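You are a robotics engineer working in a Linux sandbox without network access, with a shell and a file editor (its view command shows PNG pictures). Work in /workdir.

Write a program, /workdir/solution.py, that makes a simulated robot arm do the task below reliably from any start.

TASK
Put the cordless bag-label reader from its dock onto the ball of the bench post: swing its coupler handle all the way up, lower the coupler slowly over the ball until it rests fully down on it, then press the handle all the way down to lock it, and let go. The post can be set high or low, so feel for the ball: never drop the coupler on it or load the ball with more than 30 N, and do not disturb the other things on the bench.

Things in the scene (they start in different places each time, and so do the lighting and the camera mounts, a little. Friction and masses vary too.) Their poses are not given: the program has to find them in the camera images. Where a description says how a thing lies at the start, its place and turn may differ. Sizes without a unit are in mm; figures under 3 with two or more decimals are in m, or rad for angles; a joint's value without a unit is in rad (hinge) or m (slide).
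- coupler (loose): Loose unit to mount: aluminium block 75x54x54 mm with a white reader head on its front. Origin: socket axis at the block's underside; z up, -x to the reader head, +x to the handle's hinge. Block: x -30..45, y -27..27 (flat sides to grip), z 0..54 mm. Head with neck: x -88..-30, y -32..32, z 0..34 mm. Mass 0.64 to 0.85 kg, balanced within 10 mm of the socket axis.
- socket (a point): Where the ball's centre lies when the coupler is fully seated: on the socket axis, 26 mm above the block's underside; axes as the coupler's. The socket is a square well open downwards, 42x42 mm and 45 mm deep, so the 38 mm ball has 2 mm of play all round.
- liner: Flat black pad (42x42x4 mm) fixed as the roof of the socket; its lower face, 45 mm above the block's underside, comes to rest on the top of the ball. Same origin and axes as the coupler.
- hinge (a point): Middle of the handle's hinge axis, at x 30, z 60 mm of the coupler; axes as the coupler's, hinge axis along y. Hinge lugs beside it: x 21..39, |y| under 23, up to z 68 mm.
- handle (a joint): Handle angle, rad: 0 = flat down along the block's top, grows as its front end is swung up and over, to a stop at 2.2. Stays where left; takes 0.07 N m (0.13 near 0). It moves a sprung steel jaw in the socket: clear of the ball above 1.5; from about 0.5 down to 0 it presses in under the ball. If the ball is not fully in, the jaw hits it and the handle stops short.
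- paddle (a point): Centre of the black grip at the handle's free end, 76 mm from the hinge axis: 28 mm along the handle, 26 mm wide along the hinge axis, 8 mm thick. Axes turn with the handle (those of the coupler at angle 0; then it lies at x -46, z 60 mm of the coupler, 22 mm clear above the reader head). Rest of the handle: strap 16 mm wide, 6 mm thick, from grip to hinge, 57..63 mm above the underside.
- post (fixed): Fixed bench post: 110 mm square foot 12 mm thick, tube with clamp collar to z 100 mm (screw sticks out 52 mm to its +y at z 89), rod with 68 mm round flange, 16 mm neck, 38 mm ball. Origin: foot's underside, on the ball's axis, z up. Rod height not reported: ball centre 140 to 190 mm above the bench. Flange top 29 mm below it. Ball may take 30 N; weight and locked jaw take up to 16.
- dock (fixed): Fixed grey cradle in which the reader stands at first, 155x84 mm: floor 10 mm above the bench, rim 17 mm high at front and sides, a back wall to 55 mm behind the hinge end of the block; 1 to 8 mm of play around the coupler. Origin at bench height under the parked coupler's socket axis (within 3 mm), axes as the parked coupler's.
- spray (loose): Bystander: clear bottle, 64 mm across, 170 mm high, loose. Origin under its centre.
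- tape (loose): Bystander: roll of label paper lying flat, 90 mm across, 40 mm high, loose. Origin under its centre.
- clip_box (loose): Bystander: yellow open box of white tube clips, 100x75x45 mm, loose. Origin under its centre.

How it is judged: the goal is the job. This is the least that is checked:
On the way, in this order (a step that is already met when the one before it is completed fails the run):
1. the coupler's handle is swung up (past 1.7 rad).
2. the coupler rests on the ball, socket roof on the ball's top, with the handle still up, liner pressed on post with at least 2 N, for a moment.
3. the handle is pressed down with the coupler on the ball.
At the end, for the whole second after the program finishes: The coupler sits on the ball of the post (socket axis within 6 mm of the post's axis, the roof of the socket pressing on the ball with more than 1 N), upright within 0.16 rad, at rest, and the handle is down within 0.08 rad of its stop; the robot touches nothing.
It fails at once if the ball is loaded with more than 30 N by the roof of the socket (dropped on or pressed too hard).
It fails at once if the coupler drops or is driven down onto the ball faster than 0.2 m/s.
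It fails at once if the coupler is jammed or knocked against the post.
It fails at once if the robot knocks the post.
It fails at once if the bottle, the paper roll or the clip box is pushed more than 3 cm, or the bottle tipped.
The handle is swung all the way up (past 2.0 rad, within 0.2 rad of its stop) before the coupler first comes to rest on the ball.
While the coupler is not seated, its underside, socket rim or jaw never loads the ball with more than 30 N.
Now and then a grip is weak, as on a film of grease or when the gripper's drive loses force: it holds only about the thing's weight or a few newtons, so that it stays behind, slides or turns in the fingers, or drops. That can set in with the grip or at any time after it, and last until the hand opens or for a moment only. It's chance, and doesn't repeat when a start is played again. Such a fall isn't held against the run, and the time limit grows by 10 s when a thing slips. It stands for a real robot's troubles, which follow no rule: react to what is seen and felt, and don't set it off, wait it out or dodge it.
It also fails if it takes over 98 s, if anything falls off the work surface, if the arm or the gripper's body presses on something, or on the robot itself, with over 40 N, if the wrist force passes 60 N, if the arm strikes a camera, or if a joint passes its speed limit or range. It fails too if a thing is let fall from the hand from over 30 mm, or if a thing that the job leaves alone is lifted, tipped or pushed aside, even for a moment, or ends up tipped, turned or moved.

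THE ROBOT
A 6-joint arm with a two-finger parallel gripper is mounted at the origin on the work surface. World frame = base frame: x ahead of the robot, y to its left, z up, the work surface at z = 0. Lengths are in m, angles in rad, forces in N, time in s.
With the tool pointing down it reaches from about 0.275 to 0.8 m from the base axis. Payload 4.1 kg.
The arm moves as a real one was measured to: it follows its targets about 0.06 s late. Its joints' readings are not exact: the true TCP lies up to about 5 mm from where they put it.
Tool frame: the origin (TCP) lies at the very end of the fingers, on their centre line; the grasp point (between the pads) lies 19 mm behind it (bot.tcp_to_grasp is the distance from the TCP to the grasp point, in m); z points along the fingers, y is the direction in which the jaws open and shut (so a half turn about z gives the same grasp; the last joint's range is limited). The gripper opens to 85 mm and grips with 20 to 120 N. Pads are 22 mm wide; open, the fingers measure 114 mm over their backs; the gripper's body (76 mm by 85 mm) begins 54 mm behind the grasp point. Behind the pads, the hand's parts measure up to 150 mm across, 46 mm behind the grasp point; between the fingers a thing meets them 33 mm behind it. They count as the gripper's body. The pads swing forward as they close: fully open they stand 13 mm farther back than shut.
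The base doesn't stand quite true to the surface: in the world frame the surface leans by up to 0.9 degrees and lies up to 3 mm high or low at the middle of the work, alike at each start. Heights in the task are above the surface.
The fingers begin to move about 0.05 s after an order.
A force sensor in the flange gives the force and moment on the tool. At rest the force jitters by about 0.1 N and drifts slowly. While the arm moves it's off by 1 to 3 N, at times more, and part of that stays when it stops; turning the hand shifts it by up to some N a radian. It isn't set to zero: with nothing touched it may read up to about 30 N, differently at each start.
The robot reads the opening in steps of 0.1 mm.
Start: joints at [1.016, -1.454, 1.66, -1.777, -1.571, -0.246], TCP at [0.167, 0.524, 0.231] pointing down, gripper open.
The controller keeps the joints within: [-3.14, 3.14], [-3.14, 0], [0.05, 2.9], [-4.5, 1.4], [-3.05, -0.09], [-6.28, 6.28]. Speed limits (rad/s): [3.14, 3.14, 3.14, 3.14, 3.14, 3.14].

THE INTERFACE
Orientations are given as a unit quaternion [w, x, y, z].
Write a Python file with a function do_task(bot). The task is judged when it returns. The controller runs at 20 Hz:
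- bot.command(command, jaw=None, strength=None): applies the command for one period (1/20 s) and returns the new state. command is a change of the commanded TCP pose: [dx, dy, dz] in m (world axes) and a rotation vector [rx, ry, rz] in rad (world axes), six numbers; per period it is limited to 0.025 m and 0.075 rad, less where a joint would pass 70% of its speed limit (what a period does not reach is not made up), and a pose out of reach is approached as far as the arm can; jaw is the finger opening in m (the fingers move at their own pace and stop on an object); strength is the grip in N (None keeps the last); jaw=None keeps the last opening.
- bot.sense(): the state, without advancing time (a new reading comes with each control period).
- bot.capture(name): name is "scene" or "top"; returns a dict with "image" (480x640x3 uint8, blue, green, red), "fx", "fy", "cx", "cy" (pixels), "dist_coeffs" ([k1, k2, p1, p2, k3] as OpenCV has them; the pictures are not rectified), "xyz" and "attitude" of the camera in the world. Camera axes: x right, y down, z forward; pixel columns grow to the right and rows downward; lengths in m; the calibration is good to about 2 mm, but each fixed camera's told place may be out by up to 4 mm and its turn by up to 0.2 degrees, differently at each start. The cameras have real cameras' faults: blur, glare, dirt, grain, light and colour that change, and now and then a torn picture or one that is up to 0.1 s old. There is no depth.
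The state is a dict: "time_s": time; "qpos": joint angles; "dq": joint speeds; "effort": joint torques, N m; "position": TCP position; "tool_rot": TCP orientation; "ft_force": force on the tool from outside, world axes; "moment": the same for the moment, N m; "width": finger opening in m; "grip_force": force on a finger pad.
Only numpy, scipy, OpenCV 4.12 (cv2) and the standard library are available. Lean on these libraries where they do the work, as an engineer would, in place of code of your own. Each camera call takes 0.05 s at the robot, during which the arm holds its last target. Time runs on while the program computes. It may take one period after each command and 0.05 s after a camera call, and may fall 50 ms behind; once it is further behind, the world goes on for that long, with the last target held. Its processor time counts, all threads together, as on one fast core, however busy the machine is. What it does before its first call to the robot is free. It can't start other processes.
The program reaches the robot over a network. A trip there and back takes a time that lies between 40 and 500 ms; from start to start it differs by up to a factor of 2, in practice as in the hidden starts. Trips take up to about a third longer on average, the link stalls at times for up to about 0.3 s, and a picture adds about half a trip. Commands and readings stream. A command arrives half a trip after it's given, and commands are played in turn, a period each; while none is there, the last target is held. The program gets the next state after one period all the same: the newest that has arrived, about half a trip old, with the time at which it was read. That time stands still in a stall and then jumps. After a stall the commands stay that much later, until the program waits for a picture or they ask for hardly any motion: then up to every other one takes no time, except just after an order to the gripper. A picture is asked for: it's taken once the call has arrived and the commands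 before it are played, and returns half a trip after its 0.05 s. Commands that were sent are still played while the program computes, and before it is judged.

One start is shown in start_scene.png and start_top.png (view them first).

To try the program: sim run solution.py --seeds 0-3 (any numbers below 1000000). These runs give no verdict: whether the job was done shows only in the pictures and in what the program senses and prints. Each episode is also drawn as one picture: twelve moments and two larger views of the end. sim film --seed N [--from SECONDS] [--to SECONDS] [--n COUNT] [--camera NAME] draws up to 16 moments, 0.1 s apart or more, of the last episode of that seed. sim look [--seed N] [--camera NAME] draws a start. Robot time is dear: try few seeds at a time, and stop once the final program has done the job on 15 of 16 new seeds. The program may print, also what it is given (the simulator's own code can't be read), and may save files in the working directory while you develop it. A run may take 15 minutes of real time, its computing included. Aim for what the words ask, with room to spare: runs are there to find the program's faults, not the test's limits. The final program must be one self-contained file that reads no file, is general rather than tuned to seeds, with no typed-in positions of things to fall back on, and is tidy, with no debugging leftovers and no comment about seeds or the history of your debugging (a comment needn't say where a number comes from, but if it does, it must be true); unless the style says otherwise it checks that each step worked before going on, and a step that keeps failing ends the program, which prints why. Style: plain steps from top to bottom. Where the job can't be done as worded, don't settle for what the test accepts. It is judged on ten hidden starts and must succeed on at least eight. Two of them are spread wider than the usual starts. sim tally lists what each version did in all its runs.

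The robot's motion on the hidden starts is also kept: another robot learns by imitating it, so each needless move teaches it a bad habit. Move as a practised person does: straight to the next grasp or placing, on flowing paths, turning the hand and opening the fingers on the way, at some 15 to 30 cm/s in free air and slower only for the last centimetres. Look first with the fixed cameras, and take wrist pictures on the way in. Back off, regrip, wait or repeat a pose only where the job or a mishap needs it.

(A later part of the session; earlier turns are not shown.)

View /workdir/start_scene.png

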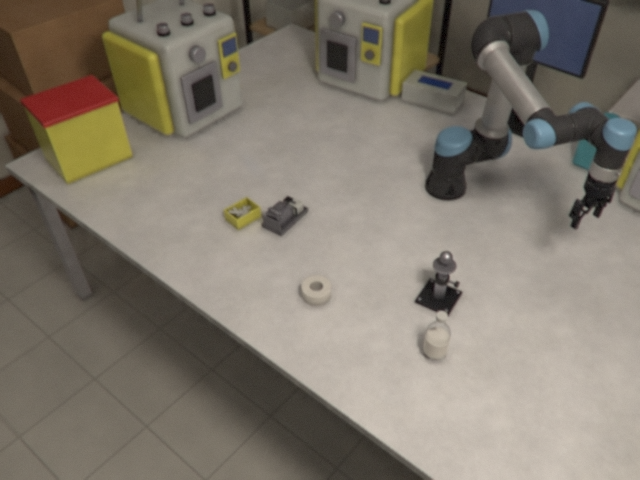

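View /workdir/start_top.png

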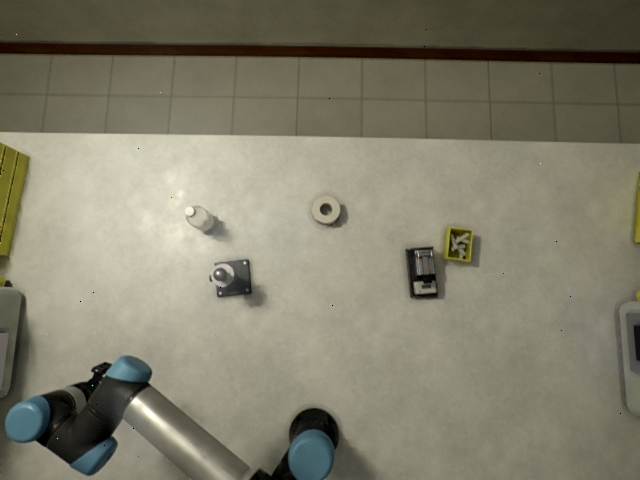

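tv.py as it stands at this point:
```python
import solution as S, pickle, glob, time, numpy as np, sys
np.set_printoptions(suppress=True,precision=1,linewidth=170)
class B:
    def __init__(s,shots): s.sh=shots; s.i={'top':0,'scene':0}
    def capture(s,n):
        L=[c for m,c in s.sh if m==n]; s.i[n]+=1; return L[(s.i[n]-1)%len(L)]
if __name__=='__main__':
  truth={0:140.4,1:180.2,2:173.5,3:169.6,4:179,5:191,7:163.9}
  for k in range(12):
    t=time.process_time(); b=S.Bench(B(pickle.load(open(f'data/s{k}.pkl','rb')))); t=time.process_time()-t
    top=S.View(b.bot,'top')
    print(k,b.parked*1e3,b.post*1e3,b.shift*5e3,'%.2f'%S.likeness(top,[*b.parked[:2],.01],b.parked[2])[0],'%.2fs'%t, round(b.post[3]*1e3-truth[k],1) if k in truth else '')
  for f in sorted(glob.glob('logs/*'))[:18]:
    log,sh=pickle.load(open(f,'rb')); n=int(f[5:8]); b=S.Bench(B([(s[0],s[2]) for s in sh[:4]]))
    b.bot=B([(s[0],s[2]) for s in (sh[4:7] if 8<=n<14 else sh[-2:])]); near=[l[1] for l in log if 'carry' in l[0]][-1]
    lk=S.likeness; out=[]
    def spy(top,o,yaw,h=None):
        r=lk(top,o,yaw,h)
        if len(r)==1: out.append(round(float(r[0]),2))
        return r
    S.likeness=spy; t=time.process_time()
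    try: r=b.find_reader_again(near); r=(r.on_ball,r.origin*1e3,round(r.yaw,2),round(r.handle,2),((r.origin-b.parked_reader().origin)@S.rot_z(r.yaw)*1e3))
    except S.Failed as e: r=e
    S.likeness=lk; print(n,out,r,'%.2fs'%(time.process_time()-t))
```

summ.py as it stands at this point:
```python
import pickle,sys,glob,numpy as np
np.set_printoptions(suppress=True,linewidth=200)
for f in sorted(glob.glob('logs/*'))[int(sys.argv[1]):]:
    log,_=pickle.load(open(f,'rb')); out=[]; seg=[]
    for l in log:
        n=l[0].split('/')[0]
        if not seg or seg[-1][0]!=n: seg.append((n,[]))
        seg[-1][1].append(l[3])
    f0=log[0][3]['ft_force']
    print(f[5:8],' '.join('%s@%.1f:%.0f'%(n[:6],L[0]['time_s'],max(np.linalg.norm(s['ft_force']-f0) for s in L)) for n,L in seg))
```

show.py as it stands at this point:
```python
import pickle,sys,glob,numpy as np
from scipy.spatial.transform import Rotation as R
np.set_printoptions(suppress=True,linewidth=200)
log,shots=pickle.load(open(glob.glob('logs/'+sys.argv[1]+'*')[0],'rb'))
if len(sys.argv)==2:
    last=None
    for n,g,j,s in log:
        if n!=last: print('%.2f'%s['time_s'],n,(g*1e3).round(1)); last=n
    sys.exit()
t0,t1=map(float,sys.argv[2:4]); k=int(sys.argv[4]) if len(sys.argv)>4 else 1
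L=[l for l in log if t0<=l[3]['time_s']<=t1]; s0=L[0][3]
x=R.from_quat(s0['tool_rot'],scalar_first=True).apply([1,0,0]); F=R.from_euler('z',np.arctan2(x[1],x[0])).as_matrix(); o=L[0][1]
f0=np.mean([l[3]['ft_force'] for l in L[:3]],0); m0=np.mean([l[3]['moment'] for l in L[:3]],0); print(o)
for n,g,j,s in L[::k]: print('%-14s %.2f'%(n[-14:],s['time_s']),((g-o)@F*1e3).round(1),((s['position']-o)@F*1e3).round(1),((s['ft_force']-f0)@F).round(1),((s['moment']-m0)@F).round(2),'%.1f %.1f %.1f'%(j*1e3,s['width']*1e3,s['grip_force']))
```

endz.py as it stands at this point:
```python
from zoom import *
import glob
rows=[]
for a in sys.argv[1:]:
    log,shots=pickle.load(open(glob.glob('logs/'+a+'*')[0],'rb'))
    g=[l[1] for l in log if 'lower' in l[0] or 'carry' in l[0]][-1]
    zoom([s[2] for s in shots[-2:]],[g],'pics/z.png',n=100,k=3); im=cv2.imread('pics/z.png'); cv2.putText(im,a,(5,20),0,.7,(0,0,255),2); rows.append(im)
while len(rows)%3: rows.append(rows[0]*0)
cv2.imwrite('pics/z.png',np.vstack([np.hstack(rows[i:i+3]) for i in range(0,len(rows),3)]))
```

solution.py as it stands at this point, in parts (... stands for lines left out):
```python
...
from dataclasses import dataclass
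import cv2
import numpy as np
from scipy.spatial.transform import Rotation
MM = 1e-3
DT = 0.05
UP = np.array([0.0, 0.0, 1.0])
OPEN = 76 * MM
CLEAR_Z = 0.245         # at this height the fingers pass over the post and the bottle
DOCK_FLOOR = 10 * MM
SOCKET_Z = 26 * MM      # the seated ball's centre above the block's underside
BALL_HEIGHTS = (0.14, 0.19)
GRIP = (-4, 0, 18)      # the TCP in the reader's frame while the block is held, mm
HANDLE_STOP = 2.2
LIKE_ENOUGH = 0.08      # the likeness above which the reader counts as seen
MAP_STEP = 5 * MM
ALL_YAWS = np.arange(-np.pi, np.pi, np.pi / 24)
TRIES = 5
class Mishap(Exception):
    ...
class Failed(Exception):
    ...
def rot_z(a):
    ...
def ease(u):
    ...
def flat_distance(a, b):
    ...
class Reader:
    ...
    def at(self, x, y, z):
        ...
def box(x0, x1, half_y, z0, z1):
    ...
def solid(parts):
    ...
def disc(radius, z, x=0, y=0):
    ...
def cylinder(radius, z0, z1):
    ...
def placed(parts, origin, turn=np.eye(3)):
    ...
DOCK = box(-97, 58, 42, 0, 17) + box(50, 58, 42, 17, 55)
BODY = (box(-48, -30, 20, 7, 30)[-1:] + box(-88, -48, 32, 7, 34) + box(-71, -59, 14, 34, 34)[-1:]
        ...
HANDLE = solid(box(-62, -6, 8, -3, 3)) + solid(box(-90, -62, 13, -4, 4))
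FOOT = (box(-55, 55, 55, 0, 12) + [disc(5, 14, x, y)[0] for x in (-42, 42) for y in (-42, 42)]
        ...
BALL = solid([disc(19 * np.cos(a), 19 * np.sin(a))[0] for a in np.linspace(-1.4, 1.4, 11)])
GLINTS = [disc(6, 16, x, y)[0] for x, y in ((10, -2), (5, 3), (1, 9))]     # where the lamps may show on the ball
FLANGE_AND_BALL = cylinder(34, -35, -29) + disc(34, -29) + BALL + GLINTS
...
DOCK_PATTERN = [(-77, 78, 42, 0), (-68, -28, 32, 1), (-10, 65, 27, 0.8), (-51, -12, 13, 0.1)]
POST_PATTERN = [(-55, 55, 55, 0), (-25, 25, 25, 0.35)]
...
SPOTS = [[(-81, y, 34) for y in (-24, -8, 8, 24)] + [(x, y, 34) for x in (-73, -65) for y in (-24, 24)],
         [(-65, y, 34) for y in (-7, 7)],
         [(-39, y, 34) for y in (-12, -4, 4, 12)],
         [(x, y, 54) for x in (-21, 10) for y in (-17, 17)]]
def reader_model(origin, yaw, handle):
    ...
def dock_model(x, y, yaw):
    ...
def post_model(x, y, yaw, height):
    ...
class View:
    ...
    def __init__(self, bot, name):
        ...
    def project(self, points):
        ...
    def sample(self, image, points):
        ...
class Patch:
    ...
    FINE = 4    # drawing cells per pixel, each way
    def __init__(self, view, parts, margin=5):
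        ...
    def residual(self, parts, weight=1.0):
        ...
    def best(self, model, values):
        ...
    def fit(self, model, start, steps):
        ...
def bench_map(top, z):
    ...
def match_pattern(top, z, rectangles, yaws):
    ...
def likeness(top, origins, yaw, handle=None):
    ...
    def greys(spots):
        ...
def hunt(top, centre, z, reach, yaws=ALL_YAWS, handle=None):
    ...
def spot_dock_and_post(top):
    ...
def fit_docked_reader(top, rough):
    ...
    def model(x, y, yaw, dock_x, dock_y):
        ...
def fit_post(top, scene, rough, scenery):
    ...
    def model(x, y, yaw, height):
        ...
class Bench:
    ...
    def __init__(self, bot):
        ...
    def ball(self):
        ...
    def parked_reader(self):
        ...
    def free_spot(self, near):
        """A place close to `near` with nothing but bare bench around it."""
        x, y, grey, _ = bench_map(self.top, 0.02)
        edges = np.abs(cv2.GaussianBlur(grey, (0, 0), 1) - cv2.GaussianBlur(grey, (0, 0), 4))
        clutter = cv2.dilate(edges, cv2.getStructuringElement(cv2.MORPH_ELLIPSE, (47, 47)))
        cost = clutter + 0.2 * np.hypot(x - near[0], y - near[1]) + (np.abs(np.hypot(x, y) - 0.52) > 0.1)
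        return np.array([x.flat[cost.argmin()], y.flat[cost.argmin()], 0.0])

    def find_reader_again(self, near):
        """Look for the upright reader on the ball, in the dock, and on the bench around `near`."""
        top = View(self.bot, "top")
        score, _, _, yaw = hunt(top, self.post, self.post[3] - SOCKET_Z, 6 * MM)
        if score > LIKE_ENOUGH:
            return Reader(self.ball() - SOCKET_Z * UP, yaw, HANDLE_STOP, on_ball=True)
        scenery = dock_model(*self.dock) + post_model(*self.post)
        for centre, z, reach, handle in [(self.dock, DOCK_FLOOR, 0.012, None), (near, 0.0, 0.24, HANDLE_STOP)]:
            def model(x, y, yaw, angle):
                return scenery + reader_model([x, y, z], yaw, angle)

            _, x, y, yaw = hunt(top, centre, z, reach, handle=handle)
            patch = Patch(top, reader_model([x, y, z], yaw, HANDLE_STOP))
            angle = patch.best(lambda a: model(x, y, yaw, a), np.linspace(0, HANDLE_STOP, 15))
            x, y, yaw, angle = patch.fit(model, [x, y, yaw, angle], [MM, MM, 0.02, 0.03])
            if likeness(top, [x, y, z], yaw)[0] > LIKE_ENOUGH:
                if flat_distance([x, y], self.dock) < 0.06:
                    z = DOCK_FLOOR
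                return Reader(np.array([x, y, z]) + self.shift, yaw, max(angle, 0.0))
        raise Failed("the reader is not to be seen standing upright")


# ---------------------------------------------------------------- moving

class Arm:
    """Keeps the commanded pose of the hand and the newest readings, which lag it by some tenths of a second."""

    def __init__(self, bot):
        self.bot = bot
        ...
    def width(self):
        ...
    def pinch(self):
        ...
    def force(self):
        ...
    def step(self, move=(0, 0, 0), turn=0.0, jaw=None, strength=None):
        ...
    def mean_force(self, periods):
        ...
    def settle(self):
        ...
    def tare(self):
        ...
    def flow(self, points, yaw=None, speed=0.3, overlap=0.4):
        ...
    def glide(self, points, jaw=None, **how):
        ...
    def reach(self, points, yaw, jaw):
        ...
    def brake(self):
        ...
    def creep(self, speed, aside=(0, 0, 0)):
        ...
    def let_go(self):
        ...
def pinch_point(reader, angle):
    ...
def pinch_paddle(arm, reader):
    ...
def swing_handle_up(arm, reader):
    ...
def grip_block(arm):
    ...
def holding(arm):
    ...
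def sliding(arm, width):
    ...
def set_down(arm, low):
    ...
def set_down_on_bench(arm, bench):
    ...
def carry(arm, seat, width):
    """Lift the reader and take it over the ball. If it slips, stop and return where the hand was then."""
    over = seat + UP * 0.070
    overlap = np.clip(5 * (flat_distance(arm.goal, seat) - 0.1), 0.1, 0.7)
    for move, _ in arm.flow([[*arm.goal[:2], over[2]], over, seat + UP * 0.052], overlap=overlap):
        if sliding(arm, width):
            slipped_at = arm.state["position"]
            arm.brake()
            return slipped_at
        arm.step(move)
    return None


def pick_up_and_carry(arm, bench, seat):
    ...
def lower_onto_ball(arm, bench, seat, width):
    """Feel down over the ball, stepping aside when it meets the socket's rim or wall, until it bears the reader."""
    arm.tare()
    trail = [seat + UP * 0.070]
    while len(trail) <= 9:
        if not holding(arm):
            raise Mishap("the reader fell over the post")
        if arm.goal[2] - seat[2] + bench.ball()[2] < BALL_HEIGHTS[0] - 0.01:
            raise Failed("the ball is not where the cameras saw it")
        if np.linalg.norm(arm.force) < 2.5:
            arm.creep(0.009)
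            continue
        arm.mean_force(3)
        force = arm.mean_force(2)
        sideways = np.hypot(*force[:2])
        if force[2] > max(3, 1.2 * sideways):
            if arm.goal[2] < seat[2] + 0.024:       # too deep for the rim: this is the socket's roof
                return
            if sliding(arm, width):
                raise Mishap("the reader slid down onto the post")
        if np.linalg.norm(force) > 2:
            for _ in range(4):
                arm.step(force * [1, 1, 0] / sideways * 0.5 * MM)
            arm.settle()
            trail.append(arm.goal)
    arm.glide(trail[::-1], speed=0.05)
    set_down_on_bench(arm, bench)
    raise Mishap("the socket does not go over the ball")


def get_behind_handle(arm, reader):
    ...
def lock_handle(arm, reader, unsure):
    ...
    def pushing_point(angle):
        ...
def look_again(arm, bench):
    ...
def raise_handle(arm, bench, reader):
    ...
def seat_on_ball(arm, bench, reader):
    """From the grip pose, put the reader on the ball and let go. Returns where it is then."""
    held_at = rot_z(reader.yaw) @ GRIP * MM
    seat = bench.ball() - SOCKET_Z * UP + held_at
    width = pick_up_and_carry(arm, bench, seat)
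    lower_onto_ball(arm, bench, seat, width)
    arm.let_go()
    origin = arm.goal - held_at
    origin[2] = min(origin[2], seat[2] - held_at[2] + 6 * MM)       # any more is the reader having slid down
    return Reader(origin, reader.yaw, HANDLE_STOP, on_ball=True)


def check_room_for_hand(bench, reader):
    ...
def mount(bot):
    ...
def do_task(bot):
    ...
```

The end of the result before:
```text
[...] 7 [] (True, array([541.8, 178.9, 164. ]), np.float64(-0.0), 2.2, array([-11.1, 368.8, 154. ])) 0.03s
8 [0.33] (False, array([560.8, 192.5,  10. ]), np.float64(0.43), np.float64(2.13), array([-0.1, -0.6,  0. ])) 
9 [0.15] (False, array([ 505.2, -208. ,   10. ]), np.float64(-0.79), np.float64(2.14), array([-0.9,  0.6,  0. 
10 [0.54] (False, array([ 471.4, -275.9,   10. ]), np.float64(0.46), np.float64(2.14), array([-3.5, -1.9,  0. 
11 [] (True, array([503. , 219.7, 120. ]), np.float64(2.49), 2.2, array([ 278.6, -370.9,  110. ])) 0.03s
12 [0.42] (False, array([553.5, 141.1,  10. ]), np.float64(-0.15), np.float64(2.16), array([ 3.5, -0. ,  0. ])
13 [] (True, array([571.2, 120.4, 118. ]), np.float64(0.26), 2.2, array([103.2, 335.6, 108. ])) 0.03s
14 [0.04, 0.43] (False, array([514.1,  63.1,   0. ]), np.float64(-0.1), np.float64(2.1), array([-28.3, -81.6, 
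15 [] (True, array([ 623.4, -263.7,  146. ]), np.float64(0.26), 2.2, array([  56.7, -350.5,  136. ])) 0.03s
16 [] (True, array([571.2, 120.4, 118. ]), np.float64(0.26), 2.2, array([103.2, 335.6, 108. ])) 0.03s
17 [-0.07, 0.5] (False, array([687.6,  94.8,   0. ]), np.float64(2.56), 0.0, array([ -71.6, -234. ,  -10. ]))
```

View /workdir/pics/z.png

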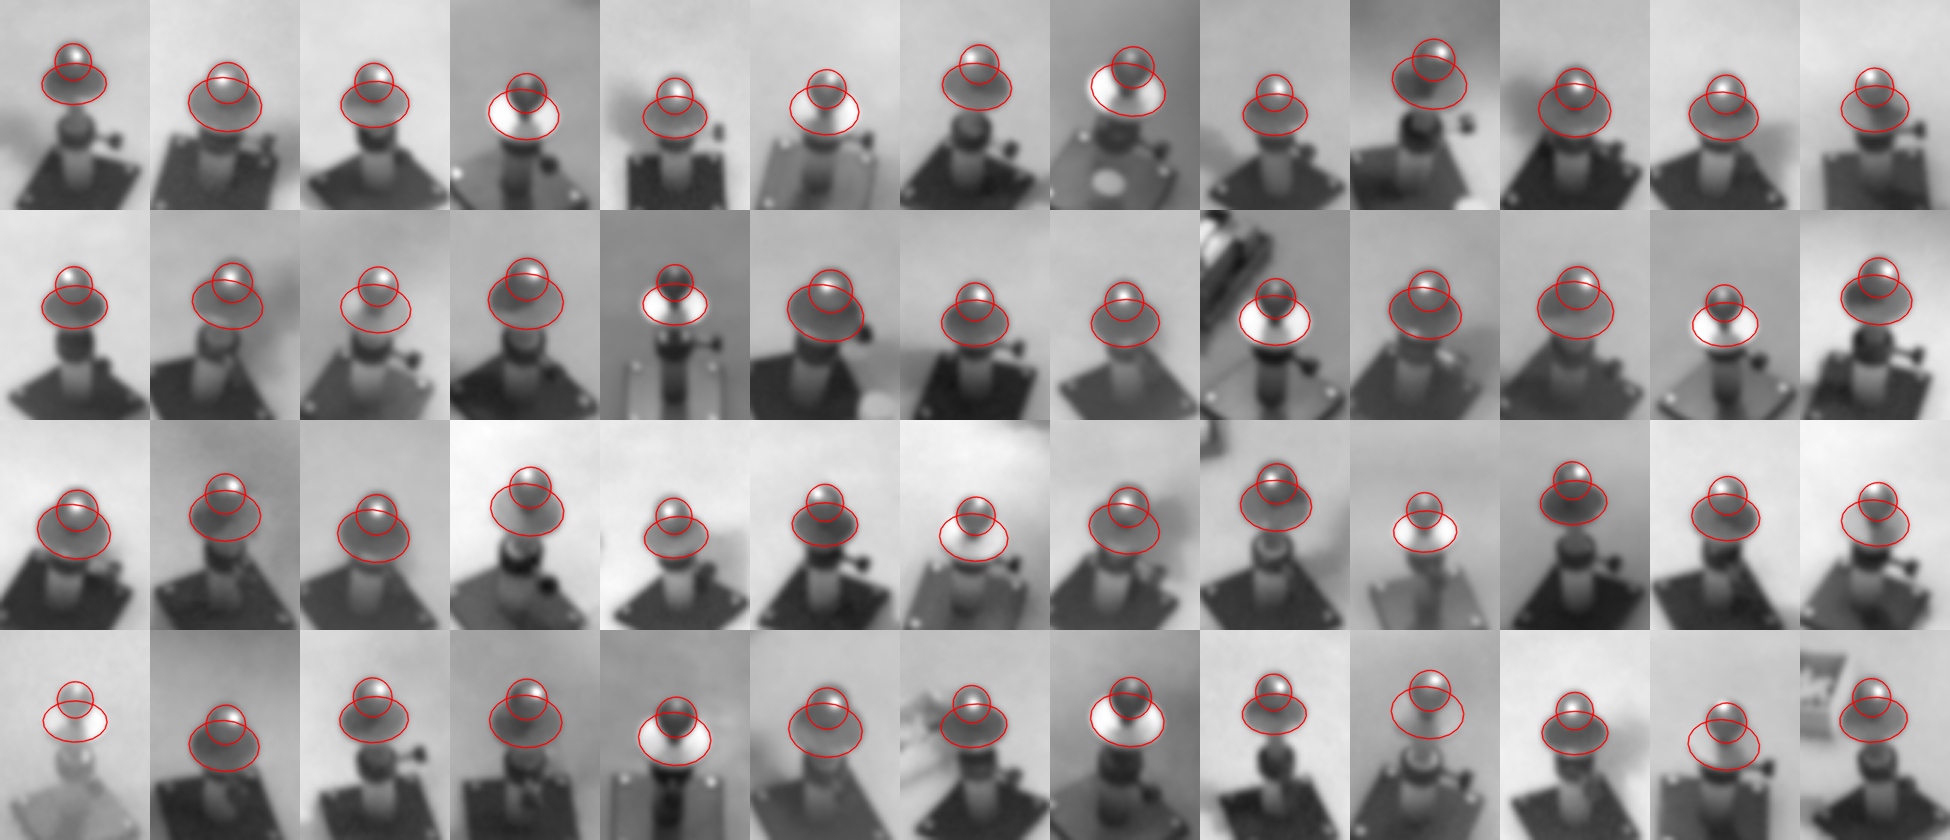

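```bash
cd /workdir; python3 - <<'E'
s=open('solution.py').read()
def rep(a,b):
    global s
    assert s.count(a)>=1,a
    s=s.replace(a,b)
a=s.index('    def find_reader_again'); b=s.index('# ---------------------------------------------------------------- moving')
s=s[:a]+'''    def looks_new(self, top, origin, yaw):
        """Whether the picture has changed since the start where a reader at this pose would be."""
        spots = (np.vstack(SPOTS) * MM @ rot_z(yaw).T + origin)[None]
        return np.std(np.log((top.sample(top.grey, spots) + 0.3) / (self.top.sample(self.top.grey, spots) + 0.3))) > 0.12

    def find_reader_again(self, near):
        """Look for the upright reader on the ball, in the dock, and on the bench around `near`."""
        top = View(self.bot, "top")
        z = self.post[3] - SOCKET_Z
        score, x, y, yaw = hunt(top, self.post, z, 6 * MM)
        if score > LIKE_ENOUGH and self.looks_new(top, [x, y, z], yaw):
            return Reader(self.ball() - SOCKET_Z * UP, yaw, HANDLE_STOP, on_ball=True)

        scenery = dock_model(*self.dock) + post_model(*self.post)
        for in_dock in (True, False):
            if in_dock:
                z = DOCK_FLOOR
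                _, x, y, yaw = hunt(top, self.dock, z, 12 * MM, self.dock[2] + np.linspace(-0.15, 0.15, 7))
            else:
                z = 0.0
                _, x, y, yaw = hunt(top, near, z, 0.24, handle=HANDLE_STOP)

            def model(x, y, yaw, angle):
                return scenery + reader_model([x, y, z], yaw, angle)

            patch = Patch(top, reader_model([x, y, z], yaw, HANDLE_STOP))
            angle = patch.best(lambda a: model(x, y, yaw, a), np.linspace(0, HANDLE_STOP, 15))
            x, y, yaw, angle = patch.fit(model, [x, y, yaw, angle], [MM, MM, 0.02, 0.03])
            if likeness(top, [x, y, z], yaw)[0] > LIKE_ENOUGH and (in_dock or self.looks_new(top, [x, y, z], yaw)):
                if flat_distance([x, y], self.dock) < 0.06:     # it may be perched on the rim
                    z = DOCK_FLOOR
                return Reader(np.array([x, y, z]) + self.shift, yaw, max(angle, 0.0))
        raise Failed("the reader is not to be seen standing upright")


'''+s[b:]
rep("""    origin = arm.goal - held_at
    origin[2] = min(origin[2], seat[2] - held_at[2] + 6 * MM)       # any more is the reader having slid down
    return Reader(origin, reader""","    return Reader(arm.goal - held_at, reader")
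rep("""            if arm.goal[2] < seat[2] + 0.024:       # too deep for the rim: this is the socket's roof
                return
            if sliding(arm, width):
                raise Mishap("the reader slid down onto the post")
""","""            if sliding(arm, width):
                raise Mishap("the reader slid down onto the post")
            if arm.goal[2] < seat[2] + 0.024:       # too deep for the rim: this is the socket's roof
                return
""")
open('solution.py','w').write(s)
E
python3 tv.py | tail -18 | cut -c1-110; cat solution.py wrap.py > x.py;  sim run x.py --seeds 12,15,114,120 | grep -v drawn; python3 summ.py 25
```

```text
0 [] (True, array([536.4, 287.7, 154. ]), np.float64(-0.0), 2.2, array([-58.1, 372. , 144. ])) 0.03s
1 [] (True, array([ 498.8, -268.1,  162. ]), np.float64(-0.79), 2.2, array([ 161. , -343.2,  152. ])) 0.03s
2 [] (True, array([ 603. , -156.7,  154. ]), np.float64(-0.26), 2.2, array([ 128.3, -274.5,  144. ])) 0.05s
3 [] (True, array([ 623.4, -263.7,  146. ]), np.float64(-0.52), 2.2, array([ 287.9, -207.7,  136. ])) 0.03s
4 [] (True, array([612.5, 199.2, 140. ]), np.float64(-0.26), 2.2, array([ 41.1, 281.8, 130. ])) 0.03s
5 [] (True, array([571.2, 120.4, 118. ]), np.float64(0.13), 2.2, array([ 58.5, 346.2, 108. ])) 0.03s
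6 [] (True, array([ 461.3, -106.4,  136. ]), np.float64(-1.05), 2.2, array([ 170.9, -212.9,  126. ])) 0.03s
7 [-0.56, -0.05] the reader is not to be seen standing upright 0.94s
8 [0.32] (False, array([560.8, 192.5,  10. ]), np.float64(0.43), np.float64(2.13), array([-0.1, -0.7,  0. ])) 
9 [0.15] (False, array([ 505.2, -208. ,   10. ]), np.float64(-0.79), np.float64(2.14), array([-0.9,  0.6,  0. 
10 [0.54] (False, array([ 471.4, -275.8,   10. ]), np.float64(0.46), np.float64(2.14), array([-3.5, -1.9,  0. 
11 [0.54] (False, array([ 498.7, -243.5,   10. ]), np.float64(-0.57), np.float64(2.15), array([0. , 0.8, 0. ])
12 [0.42] (False, array([553.4, 140.9,  10. ]), np.float64(-0.16), np.float64(2.16), array([ 3.4, -0.1,  0. ])
13 [0.56] (False, array([ 556.6, -229.9,   10. ]), np.float64(0.25), np.float64(2.14), array([-1.5,  0.9,  0. 
14 [-0.54, 0.43] (False, array([514.1,  63.1,   0. ]), np.float64(-0.1), np.float64(2.1), array([-28.3, -81.6,
15 [-0.21, -0.12] the reader is not to be seen standing upright 1.08s
16 [] (True, array([571.2, 120.4, 118. ]), np.float64(0.26), 2.2, array([103.2, 335.6, 108. ])) 0.03s
17 [-0.57, 0.5] the reader is not to be seen standing upright 1.09s
seed 12: ran (33.49 s, 0.33 s of it while the program computed)
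  peaks (forces smoothed over 0.04 s; joint_speed as a share of its limit): {'wrist_N': 13.39, 'joint_speed': 0.44}
  printed:
    The reader is on the ball and locked.
    END 28.6
    /workdir/logs/027_328.pkl
seed 15: ran (47.08 s, 0.38 s of it while the program computed)
  peaks (forces smoothed over 0.04 s; joint_speed as a share of its limit): {'wrist_N': 14.95, 'joint_speed': 0.28}
  printed:
    Looking again: the fingers missed the handle.
    The reader is on the ball and locked.
    END 42.5
    /workdir/logs/028_62.pkl
seed 114: ran (32.69 s, 0.25 s of it while the program computed)
  peaks (forces smoothed over 0.04 s; joint_speed as a share of its limit): {'wrist_N': 18.31, 'joint_speed': 0.43}
  printed:
    The reader is on the ball and locked.
    END 27.9
    /workdir/logs/026_151.pkl
seed 120: ran (30.87 s, 0.28 s of it while the program computed)
  peaks (forces smoothed over 0.04 s; joint_speed as a share of its limit): {'wrist_N': 13.21, 'joint_speed': 0.29}
  printed:
    The reader is on the ball and locked.
    END 26.2
    /workdir/logs/025_595.pkl
4 run
025 reach@1.2:4 pinch_@5.0:3 swing_@6.0:14 glide@8.6:3 pick_u@9.9:32 lower_@12.3:8 let_go@20.0:7 get_be@20.2:3 lock_h@21.7:9 glide@25.6:9 settle@28.3:2
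026 reach@1.2:6 pinch_@4.5:5 swing_@5.4:20 glide@8.0:6 pick_u@9.3:40 lower_@11.6:9 let_go@20.7:7 get_be@20.9:7 lock_h@22.3:8 glide@27.2:9 settle@30.1:6
027 reach@1.2:6 pinch_@4.1:5 swing_@5.2:14 glide@7.8:5 pick_u@9.1:10 lower_@12.3:9 let_go@21.4:8 get_be@21.6:5 lock_h@23.1:7 glide@27.9:14 settle@30.9:4
028 reach@1.5:7 pinch_@5.7:9 swing_@6.6:17 glide@9.5:7 pick_u@10.8:10 lower_@13.7:9 let_go@18.2:8 get_be@18.5:6 lock_h@19.9:7 look_a@29.1:6 reach@32.6:6 lock_h@35.6:10 glide@41.9:10 settle@44.4:5
```

```bash
cd /workdir; python3 show.py 028 | grep -A12 lower | head -14; python3 show.py 028 16.9 18.7 1;  python3 show.py 028 19.9 29.2 5; python3 show.py 026 9.3 10.0; python3 endz.py 025 026 027 028
```

View /workdir/pics/z.png

```text
13.66 lower_onto_ball/tare/settle [501.4 179.6 230. ]
13.96 lower_onto_ball/tare/mean_force [501.4 179.6 230. ]
14.06 lower_onto_ball/creep [501.4 179.6 229.6]
17.96 lower_onto_ball/mean_force [501.4 179.6 201.3]
18.21 let_go [501.4 179.6 201.3]
18.46 get_behind_handle [501.4 179.6 202.3]
19.91 lock_handle/tare/settle [610.7 125.4 280.3]
20.11 lock_handle/tare/mean_force [610.7 125.4 280.3]
20.21 lock_handle [610.3 125.6 280.5]
22.76 lock_handle/creep [473.7 193.3 247.3]
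29.06 look_again/let_go [473.7 193.3 224.2]
29.31 look_again/glide [473.7 193.3 225.2]
32.64 reach/glide [150.5 399.7 326. ]
35.64 lock_handle/tare/settle [625.7 145.5 257. ]
[0.5013635  0.17957856 0.20868911]
nto_ball/creep 16.91 [0. 0. 0.] [-0.3 -0.2  0.7] [ 0.1  0.  -0.3] [ 0.01  0.01 -0.01] 40.0 53.3 65.5
nto_ball/creep 16.96 [ 0.   0.  -0.4] [-0.3 -0.2  0.3] [ 0.1 -0.3 -0. ] [-0.01 -0.    0.01] 40.0 53.3 65.5
nto_ball/creep 17.01 [ 0.   0.  -0.7] [-0.3 -0.2 -0.1] [-0.2  0.3  0.3] [-0.   -0.01  0.  ] 40.0 53.3 65.5
nto_ball/creep 17.06 [ 0.   0.  -1.1] [-0.3 -0.2 -0.4] [-0.1  0.6 -0.1] [-0.    0.    0.01] 40.0 53.3 65.5
nto_ball/creep 17.11 [ 0.   0.  -1.5] [-0.3 -0.2 -0.8] [0.  0.5 0. ] [ 0.   -0.01  0.  ] 40.0 53.3 65.5
nto_ball/creep 17.16 [ 0.   0.  -1.8] [-0.3 -0.2 -1.2] [-0.4  0.4 -0.3] [-0.03 -0.   -0.02] 40.0 53.3 65.5
nto_ball/creep 17.21 [ 0.   0.  -2.2] [-0.3 -0.2 -1.5] [-0.2  0.  -0.4] [-0.01  0.01  0.02] 40.0 53.3 65.5
nto_ball/creep 17.26 [ 0.   0.  -2.6] [-0.3 -0.2 -1.9] [-0.5  0.3 -0.4] [-0.01  0.01  0.01] 40.0 53.3 65.5
nto_ball/creep 17.30 [ 0.   0.  -2.9] [-0.3 -0.2 -2.2] [ 0.   0.2 -0.7] [-0.02  0.02  0.01] 40.0 53.3 65.5
nto_ball/creep 17.36 [ 0.   0.  -3.3] [-0.3 -0.2 -2.6] [-0.5  0.1 -0.7] [-0.01  0.01 -0.01] 40.0 53.3 65.5
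nto_ball/creep 17.41 [ 0.   0.  -3.7] [-0.3 -0.2 -3. ] [-0.4 -0.1 -0.2] [-0.01  0.02 -0.01] 40.0 53.3 65.5
nto_ball/creep 17.46 [ 0.  0. -4.] [-0.3 -0.2 -3.4] [-0.3 -0.1 -0.1] [ 0.02  0.   -0.01] 40.0 53.3 65.5
nto_ball/creep 17.51 [ 0.   0.  -4.4] [-0.3 -0.2 -3.7] [-0.1 -0.1 -0.4] [-0.01 -0.    0.  ] 40.0 53.3 65.5
nto_ball/creep 17.56 [ 0.   0.  -4.8] [-0.3 -0.2 -4.1] [-0.4 -0.1 -0.3] [-0.03 -0.    0.  ] 40.0 53.3 65.5
nto_ball/creep 17.61 [ 0.   0.  -5.1] [-0.3 -0.2 -4.5] [-0.6  0.1 -0.2] [ 0.01 -0.01  0.  ] 40.0 53.3 65.5
nto_ball/creep 17.65 [ 0.   0.  -5.5] [-0.3 -0.2 -4.8] [-0.4  0.4 -0.2] [ 0.01 -0.01  0.01] 40.0 53.3 65.5
nto_ball/creep 17.71 [ 0.   0.  -5.9] [-0.3 -0.2 -5.2] [-0.6  0.  -0.6] [-0.01  0.02  0.01] 40.0 53.3 65.5
nto_ball/creep 17.76 [ 0.   0.  -6.2] [-0.3 -0.2 -5.6] [ 0.1  0.3 -0.1] [-0.01 -0.01  0.01] 40.0 53.3 65.5
nto_ball/creep 17.81 [ 0.   0.  -6.6] [-0.2 -0.2 -5.9] [0.3 0.6 0.4] [-0.   -0.18  0.  ] 40.0 53.3 65.5
nto_ball/creep 17.86 [ 0.  0. -7.] [-0.2 -0.1 -6.2] [0.3 0.3 0.9] [-0.02 -0.33  0.  ] 40.0 53.3 65.5
nto_ball/creep 17.90 [ 0.   0.  -7.3] [-0.1 -0.1 -6.4] [0.9 0.9 1.8] [ 0.   -0.46  0.02] 40.0 53.3 65.5
all/mean_force 17.96 [ 0.   0.  -7.3] [ 0.  -0.1 -6.8] [1.6 0.4 3. ] [-0.02 -0.67  0.01] 40.0 53.3 65.6
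all/mean_force 18.01 [ 0.   0.  -7.3] [ 0.1 -0.1 -7. ] [2.2 0.5 3.8] [-0.03 -0.84  0.  ] 40.0 53.3 65.7
all/mean_force 18.06 [ 0.   0.  -7.3] [ 0.2 -0.1 -7.3] [2.9 0.4 4.3] [-0.   -1.07  0.01] 40.0 53.3 65.7
all/mean_force 18.11 [ 0.   0.  -7.3] [ 0.3 -0.1 -7.4] [3.  0.7 4.1] [ 0.02 -1.1  -0.  ] 40.0 53.3 65.7
all/mean_force 18.15 [ 0.   0.  -7.3] [ 0.3 -0.1 -7.4] [3.3 0.6 3.9] [ 0.03 -1.12  0.02] 40.0 53.3 65.7
let_go         18.21 [ 0.   0.  -7.3] [ 0.3 -0.1 -7.4] [3.4 0.6 4. ] [ 0.02 -1.12  0.01] 76.0 53.3 65.7
let_go         18.26 [ 0.   0.  -7.3] [ 0.3 -0.1 -7.4] [3.2 0.3 3.7] [ 0.02 -1.12  0.02] 76.0 53.3 65.7
let_go         18.31 [ 0.   0.  -7.3] [ 0.3 -0.1 -7.4] [3.4 0.6 3.9] [ 0.02 -1.11  0.01] 76.0 53.3 65.7
let_go         18.35 [ 0.   0.  -7.3] [ 0.2 -0.1 -7.5] [-0.7 -0.4  5.6] [-0.11 -0.03  0.02] 76.0 54.6 0.0
let_go         18.41 [ 0.   0.  -7.3] [ 0.  -0.  -7.4] [-0.1  0.3  6.3] [-0.01 -0.05  0.02] 76.0 62.6 0.0
_behind_handle 18.46 [ 0.   0.  -6.4] [ 0.  -0.  -7.4] [-0.3  0.4  6.5] [ 0.01 -0.07 -0.  ] 76.0 69.7 0.0
_behind_handle 18.51 [ 0.   0.  -3.7] [ 0.  -0.  -7.4] [-0.2  0.4  6.6] [ 0.   -0.07 -0.  ] 76.0 75.5 0.0
_behind_handle 18.56 [0.  0.  0.6] [-0.  -0.  -7.3] [-0.4  0.8  6. ] [-0.02 -0.07  0.01] 76.0 75.9 0.0
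_behind_handle 18.61 [0.  0.  6.1] [-0.1 -0.  -6.8] [-0.6  0.7  4.7] [ 0.   -0.06  0.01] 76.0 75.9 0.0
_behind_handle 18.66 [ 0.   0.  12.6] [-0.1 -0.1 -5. ] [-0.1  0.5  5. ] [-0.01 -0.04  0.  ] 76.0 75.9 0.0
[0.61068637 0.12542592 0.28034052]
le/tare/settle 19.91 [0. 0. 0.] [-2.8 -0.1  0.1] [0.  0.2 0.1] [ 0.   -0.03  0.01] 8.0 54.6 0.0
are/mean_force 20.16 [0. 0. 0.] [ 0. -0. -0.] [-0.2  0.3 -0.5] [-0.    0.12  0.02] 8.0 17.0 0.0
lock_handle    20.41 [-7.4 -0.   3.5] [-1.  -0.   0.3] [ 0.5 -0.2 -0.7] [0.01 0.06 0.01] 8.0 8.0 0.0
lock_handle    20.66 [-19.6  -0.   14.6] [-11.2  -0.    6.1] [-0.4 -1.1  0.3] [ 0.    0.11 -0.01] 8.0 8.0 0.0
lock_handle    20.91 [-37.7  -0.   28.4] [-24.4  -0.   19. ] [ 0.3 -0.3 -0.1] [ 0.01  0.06 -0.  ] 8.0 8.0 0.0
lock_handle    21.16 [-63.8  -0.   37.8] [-45.1  -0.   32.1] [-0.4 -1.5  0.2] [-0.01  0.08 -0.01] 8.0 8.0 0.0
lock_handle    21.41 [-93.6  -0.   37.4] [-73.    0.   38.8] [ 0.5  0.3 -0. ] [0.   0.12 0.  ] 8.0 8.0 0.0
lock_handle    21.66 [-118.7   -0.    26.8] [-102.2    0.    35.1] [-0.2 -0.1 -0.3] [-0.    0.14 -0.02] 8.0 8.0 0.0
lock_handle    21.88 [-137.4   -0.     9.1] [-122.5   -0.    24.1] [-0.6 -0.3 -0.1] [ 0.    0.12 -0.02] 8.0 8.0 0.0
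lock_handle    22.16 [-148.1   -0.   -10.3] [-141.6   -0.     3. ] [-0.2 -0.8  0. ] [ 0.03  0.14 -0.  ] 8.0 8.0 0.0
lock_handle    22.40 [-152.1   -0.   -25.6] [-149.8   -0.   -15.1] [0.1 0.  0.3] [-0.02  0.09  0.01] 8.0 8.0 0.0
lock_handle    22.66 [-152.9   -0.   -32.8] [-152.6   -0.1  -28.8] [-0.4 -0.5 -0.7] [ 0.    0.08 -0.01] 8.0 8.0 0.0
k_handle/creep 22.91 [-152.9   -0.   -33.4] [-152.9   -0.1  -33.1] [-0.4  0.1  0.4] [ 0.02  0.07 -0.01] 8.0 8.0 0.0
k_handle/creep 23.16 [-152.9   -0.   -34.3] [-152.9   -0.   -33.7] [-0.4  0.3  0.3] [0.   0.09 0.01] 8.0 8.0 0.0
k_handle/creep 23.41 [-152.9   -0.   -35.3] [-152.9   -0.   -34.6] [-0.6  0.4  0.1] [-0.    0.1   0.03] 8.0 8.0 0.0
k_handle/creep 23.66 [-152.9   -0.   -36.2] [-152.9   -0.   -35.6] [-0.4 -0.5  0.1] [-0.    0.11 -0.01] 8.0 8.0 0.0
k_handle/creep 23.91 [-152.9   -0.   -37.2] [-152.9   -0.   -36.5] [-0.2  0.2 -0.3] [0.01 0.11 0.01] 8.0 8.0 0.0
k_handle/creep 24.16 [-152.9   -0.   -38.1] [-152.9   -0.   -37.5] [-0.2  0.2 -0.1] [-0.01  0.11  0.01] 8.0 8.0 0.0
k_handle/creep 24.41 [-152.9   -0.   -39.1] [-152.9   -0.   -38.5] [-1.   0.3  0.1] [-0.02  0.08  0.01] 8.0 8.0 0.0
k_handle/creep 24.66 [-152.9   -0.   -40.1] [-152.9   -0.   -39.4] [-0.5  0.2 -0.1] [0.   0.1  0.02] 8.0 8.0 0.0
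k_handle/creep 24.91 [-152.9   -0.   -41. ] [-152.9   -0.   -40.4] [-0.2  0.  -0.3] [-0.    0.11  0.01] 8.0 8.0 0.0
k_handle/creep 25.16 [-152.9   -0.   -42. ] [-152.9   -0.   -41.3] [-0.1  0.3 -0.5] [0.   0.13 0.01] 8.0 8.0 0.0
k_handle/creep 25.41 [-152.9   -0.   -42.9] [-152.9   -0.   -42.3] [-0.5  0.3 -0.2] [-0.03  0.11  0.01] 8.0 8.0 0.0
k_handle/creep 25.66 [-152.9   -0.   -43.9] [-152.9   -0.   -43.2] [-0.3  0.1 -0. ] [-0.    0.1  -0.01] 8.0 8.0 0.0
k_handle/creep 25.91 [-152.9   -0.   -44.8] [-152.9   -0.   -44.2] [-0.6  0.2  0. ] [ 0.   0.1 -0. ] 8.0 8.0 0.0
k_handle/creep 26.16 [-152.9   -0.   -45.7] [-152.9   -0.   -45.1] [-0.4  0.3 -0.2] [0.   0.11 0.02] 8.0 8.0 0.0
k_handle/creep 26.41 [-152.9   -0.   -46.6] [-152.9   -0.   -45.9] [-0.6  0.3 -0.1] [-0.01  0.12 -0.  ] 8.0 8.0 0.0
k_handle/creep 26.66 [-152.9   -0.   -47.6] [-152.9   -0.   -46.9] [-0.3 -0.   0.3] [0.01 0.1  0.01] 8.0 8.0 0.0
k_handle/creep 26.91 [-152.9   -0.   -48.5] [-152.9   -0.   -47.8] [0.1 0.1 0.3] [-0.02  0.1  -0.  ] 8.0 8.0 0.0
k_handle/creep 27.16 [-152.9   -0.   -49.5] [-152.9   -0.   -48.8] [0.1 0.  0.5] [-0.    0.09  0.01] 8.0 8.0 0.0
k_handle/creep 27.41 [-152.9   -0.   -50.4] [-152.9   -0.   -49.7] [-0.6  0.5  0.2] [-0.01  0.09  0.  ] 8.0 8.0 0.0
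k_handle/creep 27.66 [-152.9   -0.   -51.4] [-152.9   -0.   -50.7] [-0.6  0.   0.5] [-0.02  0.09  0.03] 8.0 8.0 0.0
k_handle/creep 27.91 [-152.9   -0.   -52.1] [-152.9   -0.   -51.4] [-0.5  0.3  0.1] [-0.01  0.07  0.03] 8.0 8.0 0.0
k_handle/creep 28.16 [-152.9   -0.   -53. ] [-152.9   -0.   -52.3] [-0.6  0.2  0.2] [-0.02  0.1   0.01] 8.0 8.0 0.0
k_handle/creep 28.40 [-152.9   -0.   -54. ] [-152.9   -0.   -53.2] [-0.3 -0.   0.4] [-0.02  0.09 -0.  ] 8.0 8.0 0.0
k_handle/creep 28.66 [-152.9   -0.   -54.9] [-152.9   -0.   -54.1] [-0.8 -0.2  0.4] [0.   0.08 0.02] 8.0 8.0 0.0
k_handle/creep 28.91 [-152.9   -0.   -55.8] [-152.9   -0.   -55.1] [-0.5 -0.1 -0.2] [-0.    0.09  0.01] 8.0 8.0 0.0
k_again/let_go 29.16 [-152.9   -0.   -56.1] [-152.9   -0.   -56. ] [-0.3 -0.2 -0.1] [ 0.01  0.11 -0.03] 76.0 8.0 0.0
[0.52722308 0.04933743 0.028     ]
rry/grip_block 9.32 [0. 0. 0.] [-0.2 -0.  -0.2] [-0.2 -0.1 -0.2] [-0.    0.01 -0.  ] 40.0 75.9 0.0
rry/grip_block 9.37 [0. 0. 0.] [-0.1 -0.  -0.2] [0.2 0.2 0.2] [ 0.01 -0.01  0.01] 40.0 74.6 0.0
rry/grip_block 9.42 [0. 0. 0.] [-0.  -0.  -0.1] [-0.  -0.1  0. ] [-0.01 -0.   -0.01] 40.0 67.9 0.0
rry/grip_block 9.47 [0. 0. 0.] [-0.  0. -0.] [ 0.2 -0.  -0. ] [-0.01  0.    0.02] 40.0 60.8 0.0
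rry/grip_block 9.52 [0. 0. 0.] [-0. -0. -0.] [-10.3  -2.7  37.5] [-0.88  2.31  0.03] 40.0 53.6 31.8
rry/grip_block 9.57 [0. 0. 0.] [ 0.2 -0.   0.2] [0.4 0.6 3.9] [-0.15  0.06 -0.  ] 40.0 53.3 66.6
nd_carry/carry 9.62 [0. 0. 1.] [ 0.2 -0.   0.2] [0.  0.5 2.4] [-0.14  0.01 -0.01] 40.0 53.3 66.6
nd_carry/carry 9.67 [0.  0.  4.1] [ 0.2 -0.   0.2] [0.6 0.2 2.3] [-0.14 -0.03  0.  ] 40.0 53.3 66.6
nd_carry/carry 9.72 [0.  0.  8.8] [-0.1 -0.   0.4] [ 0.8  0.  -7.6] [-0.04 -0.05  0.  ] 40.0 53.3 65.4
nd_carry/carry 9.77 [ 0.   0.  15.2] [-0.7 -0.   1.7] [ 0.2 -0.2 -8.5] [-0.02  0.15 -0.  ] 40.0 53.3 65.3
nd_carry/carry 9.82 [ 0.   0.  22.9] [-0.8 -0.   5.2] [  0.5   0.2 -10.3] [-0.04  0.09  0.02] 40.0 53.3 65.3
nd_carry/carry 9.87 [ 0.   0.  31.8] [-0.8 -0.  10.5] [-0.2  0.1 -9.2] [-0.01  0.04  0.01] 40.0 53.3 65.3
nd_carry/carry 9.92 [ 0.   0.  41.7] [-0.8 -0.  17.4] [ 0.3 -0.3 -8.4] [-0.01  0.06  0.01] 40.0 53.3 65.3
nd_carry/carry 9.97 [ 0.   0.  52.3] [-0.7 -0.  25.6] [ 0.1  0.6 -8.4] [-0.01  0.07 -0.01] 40.0 53.3 65.3
```

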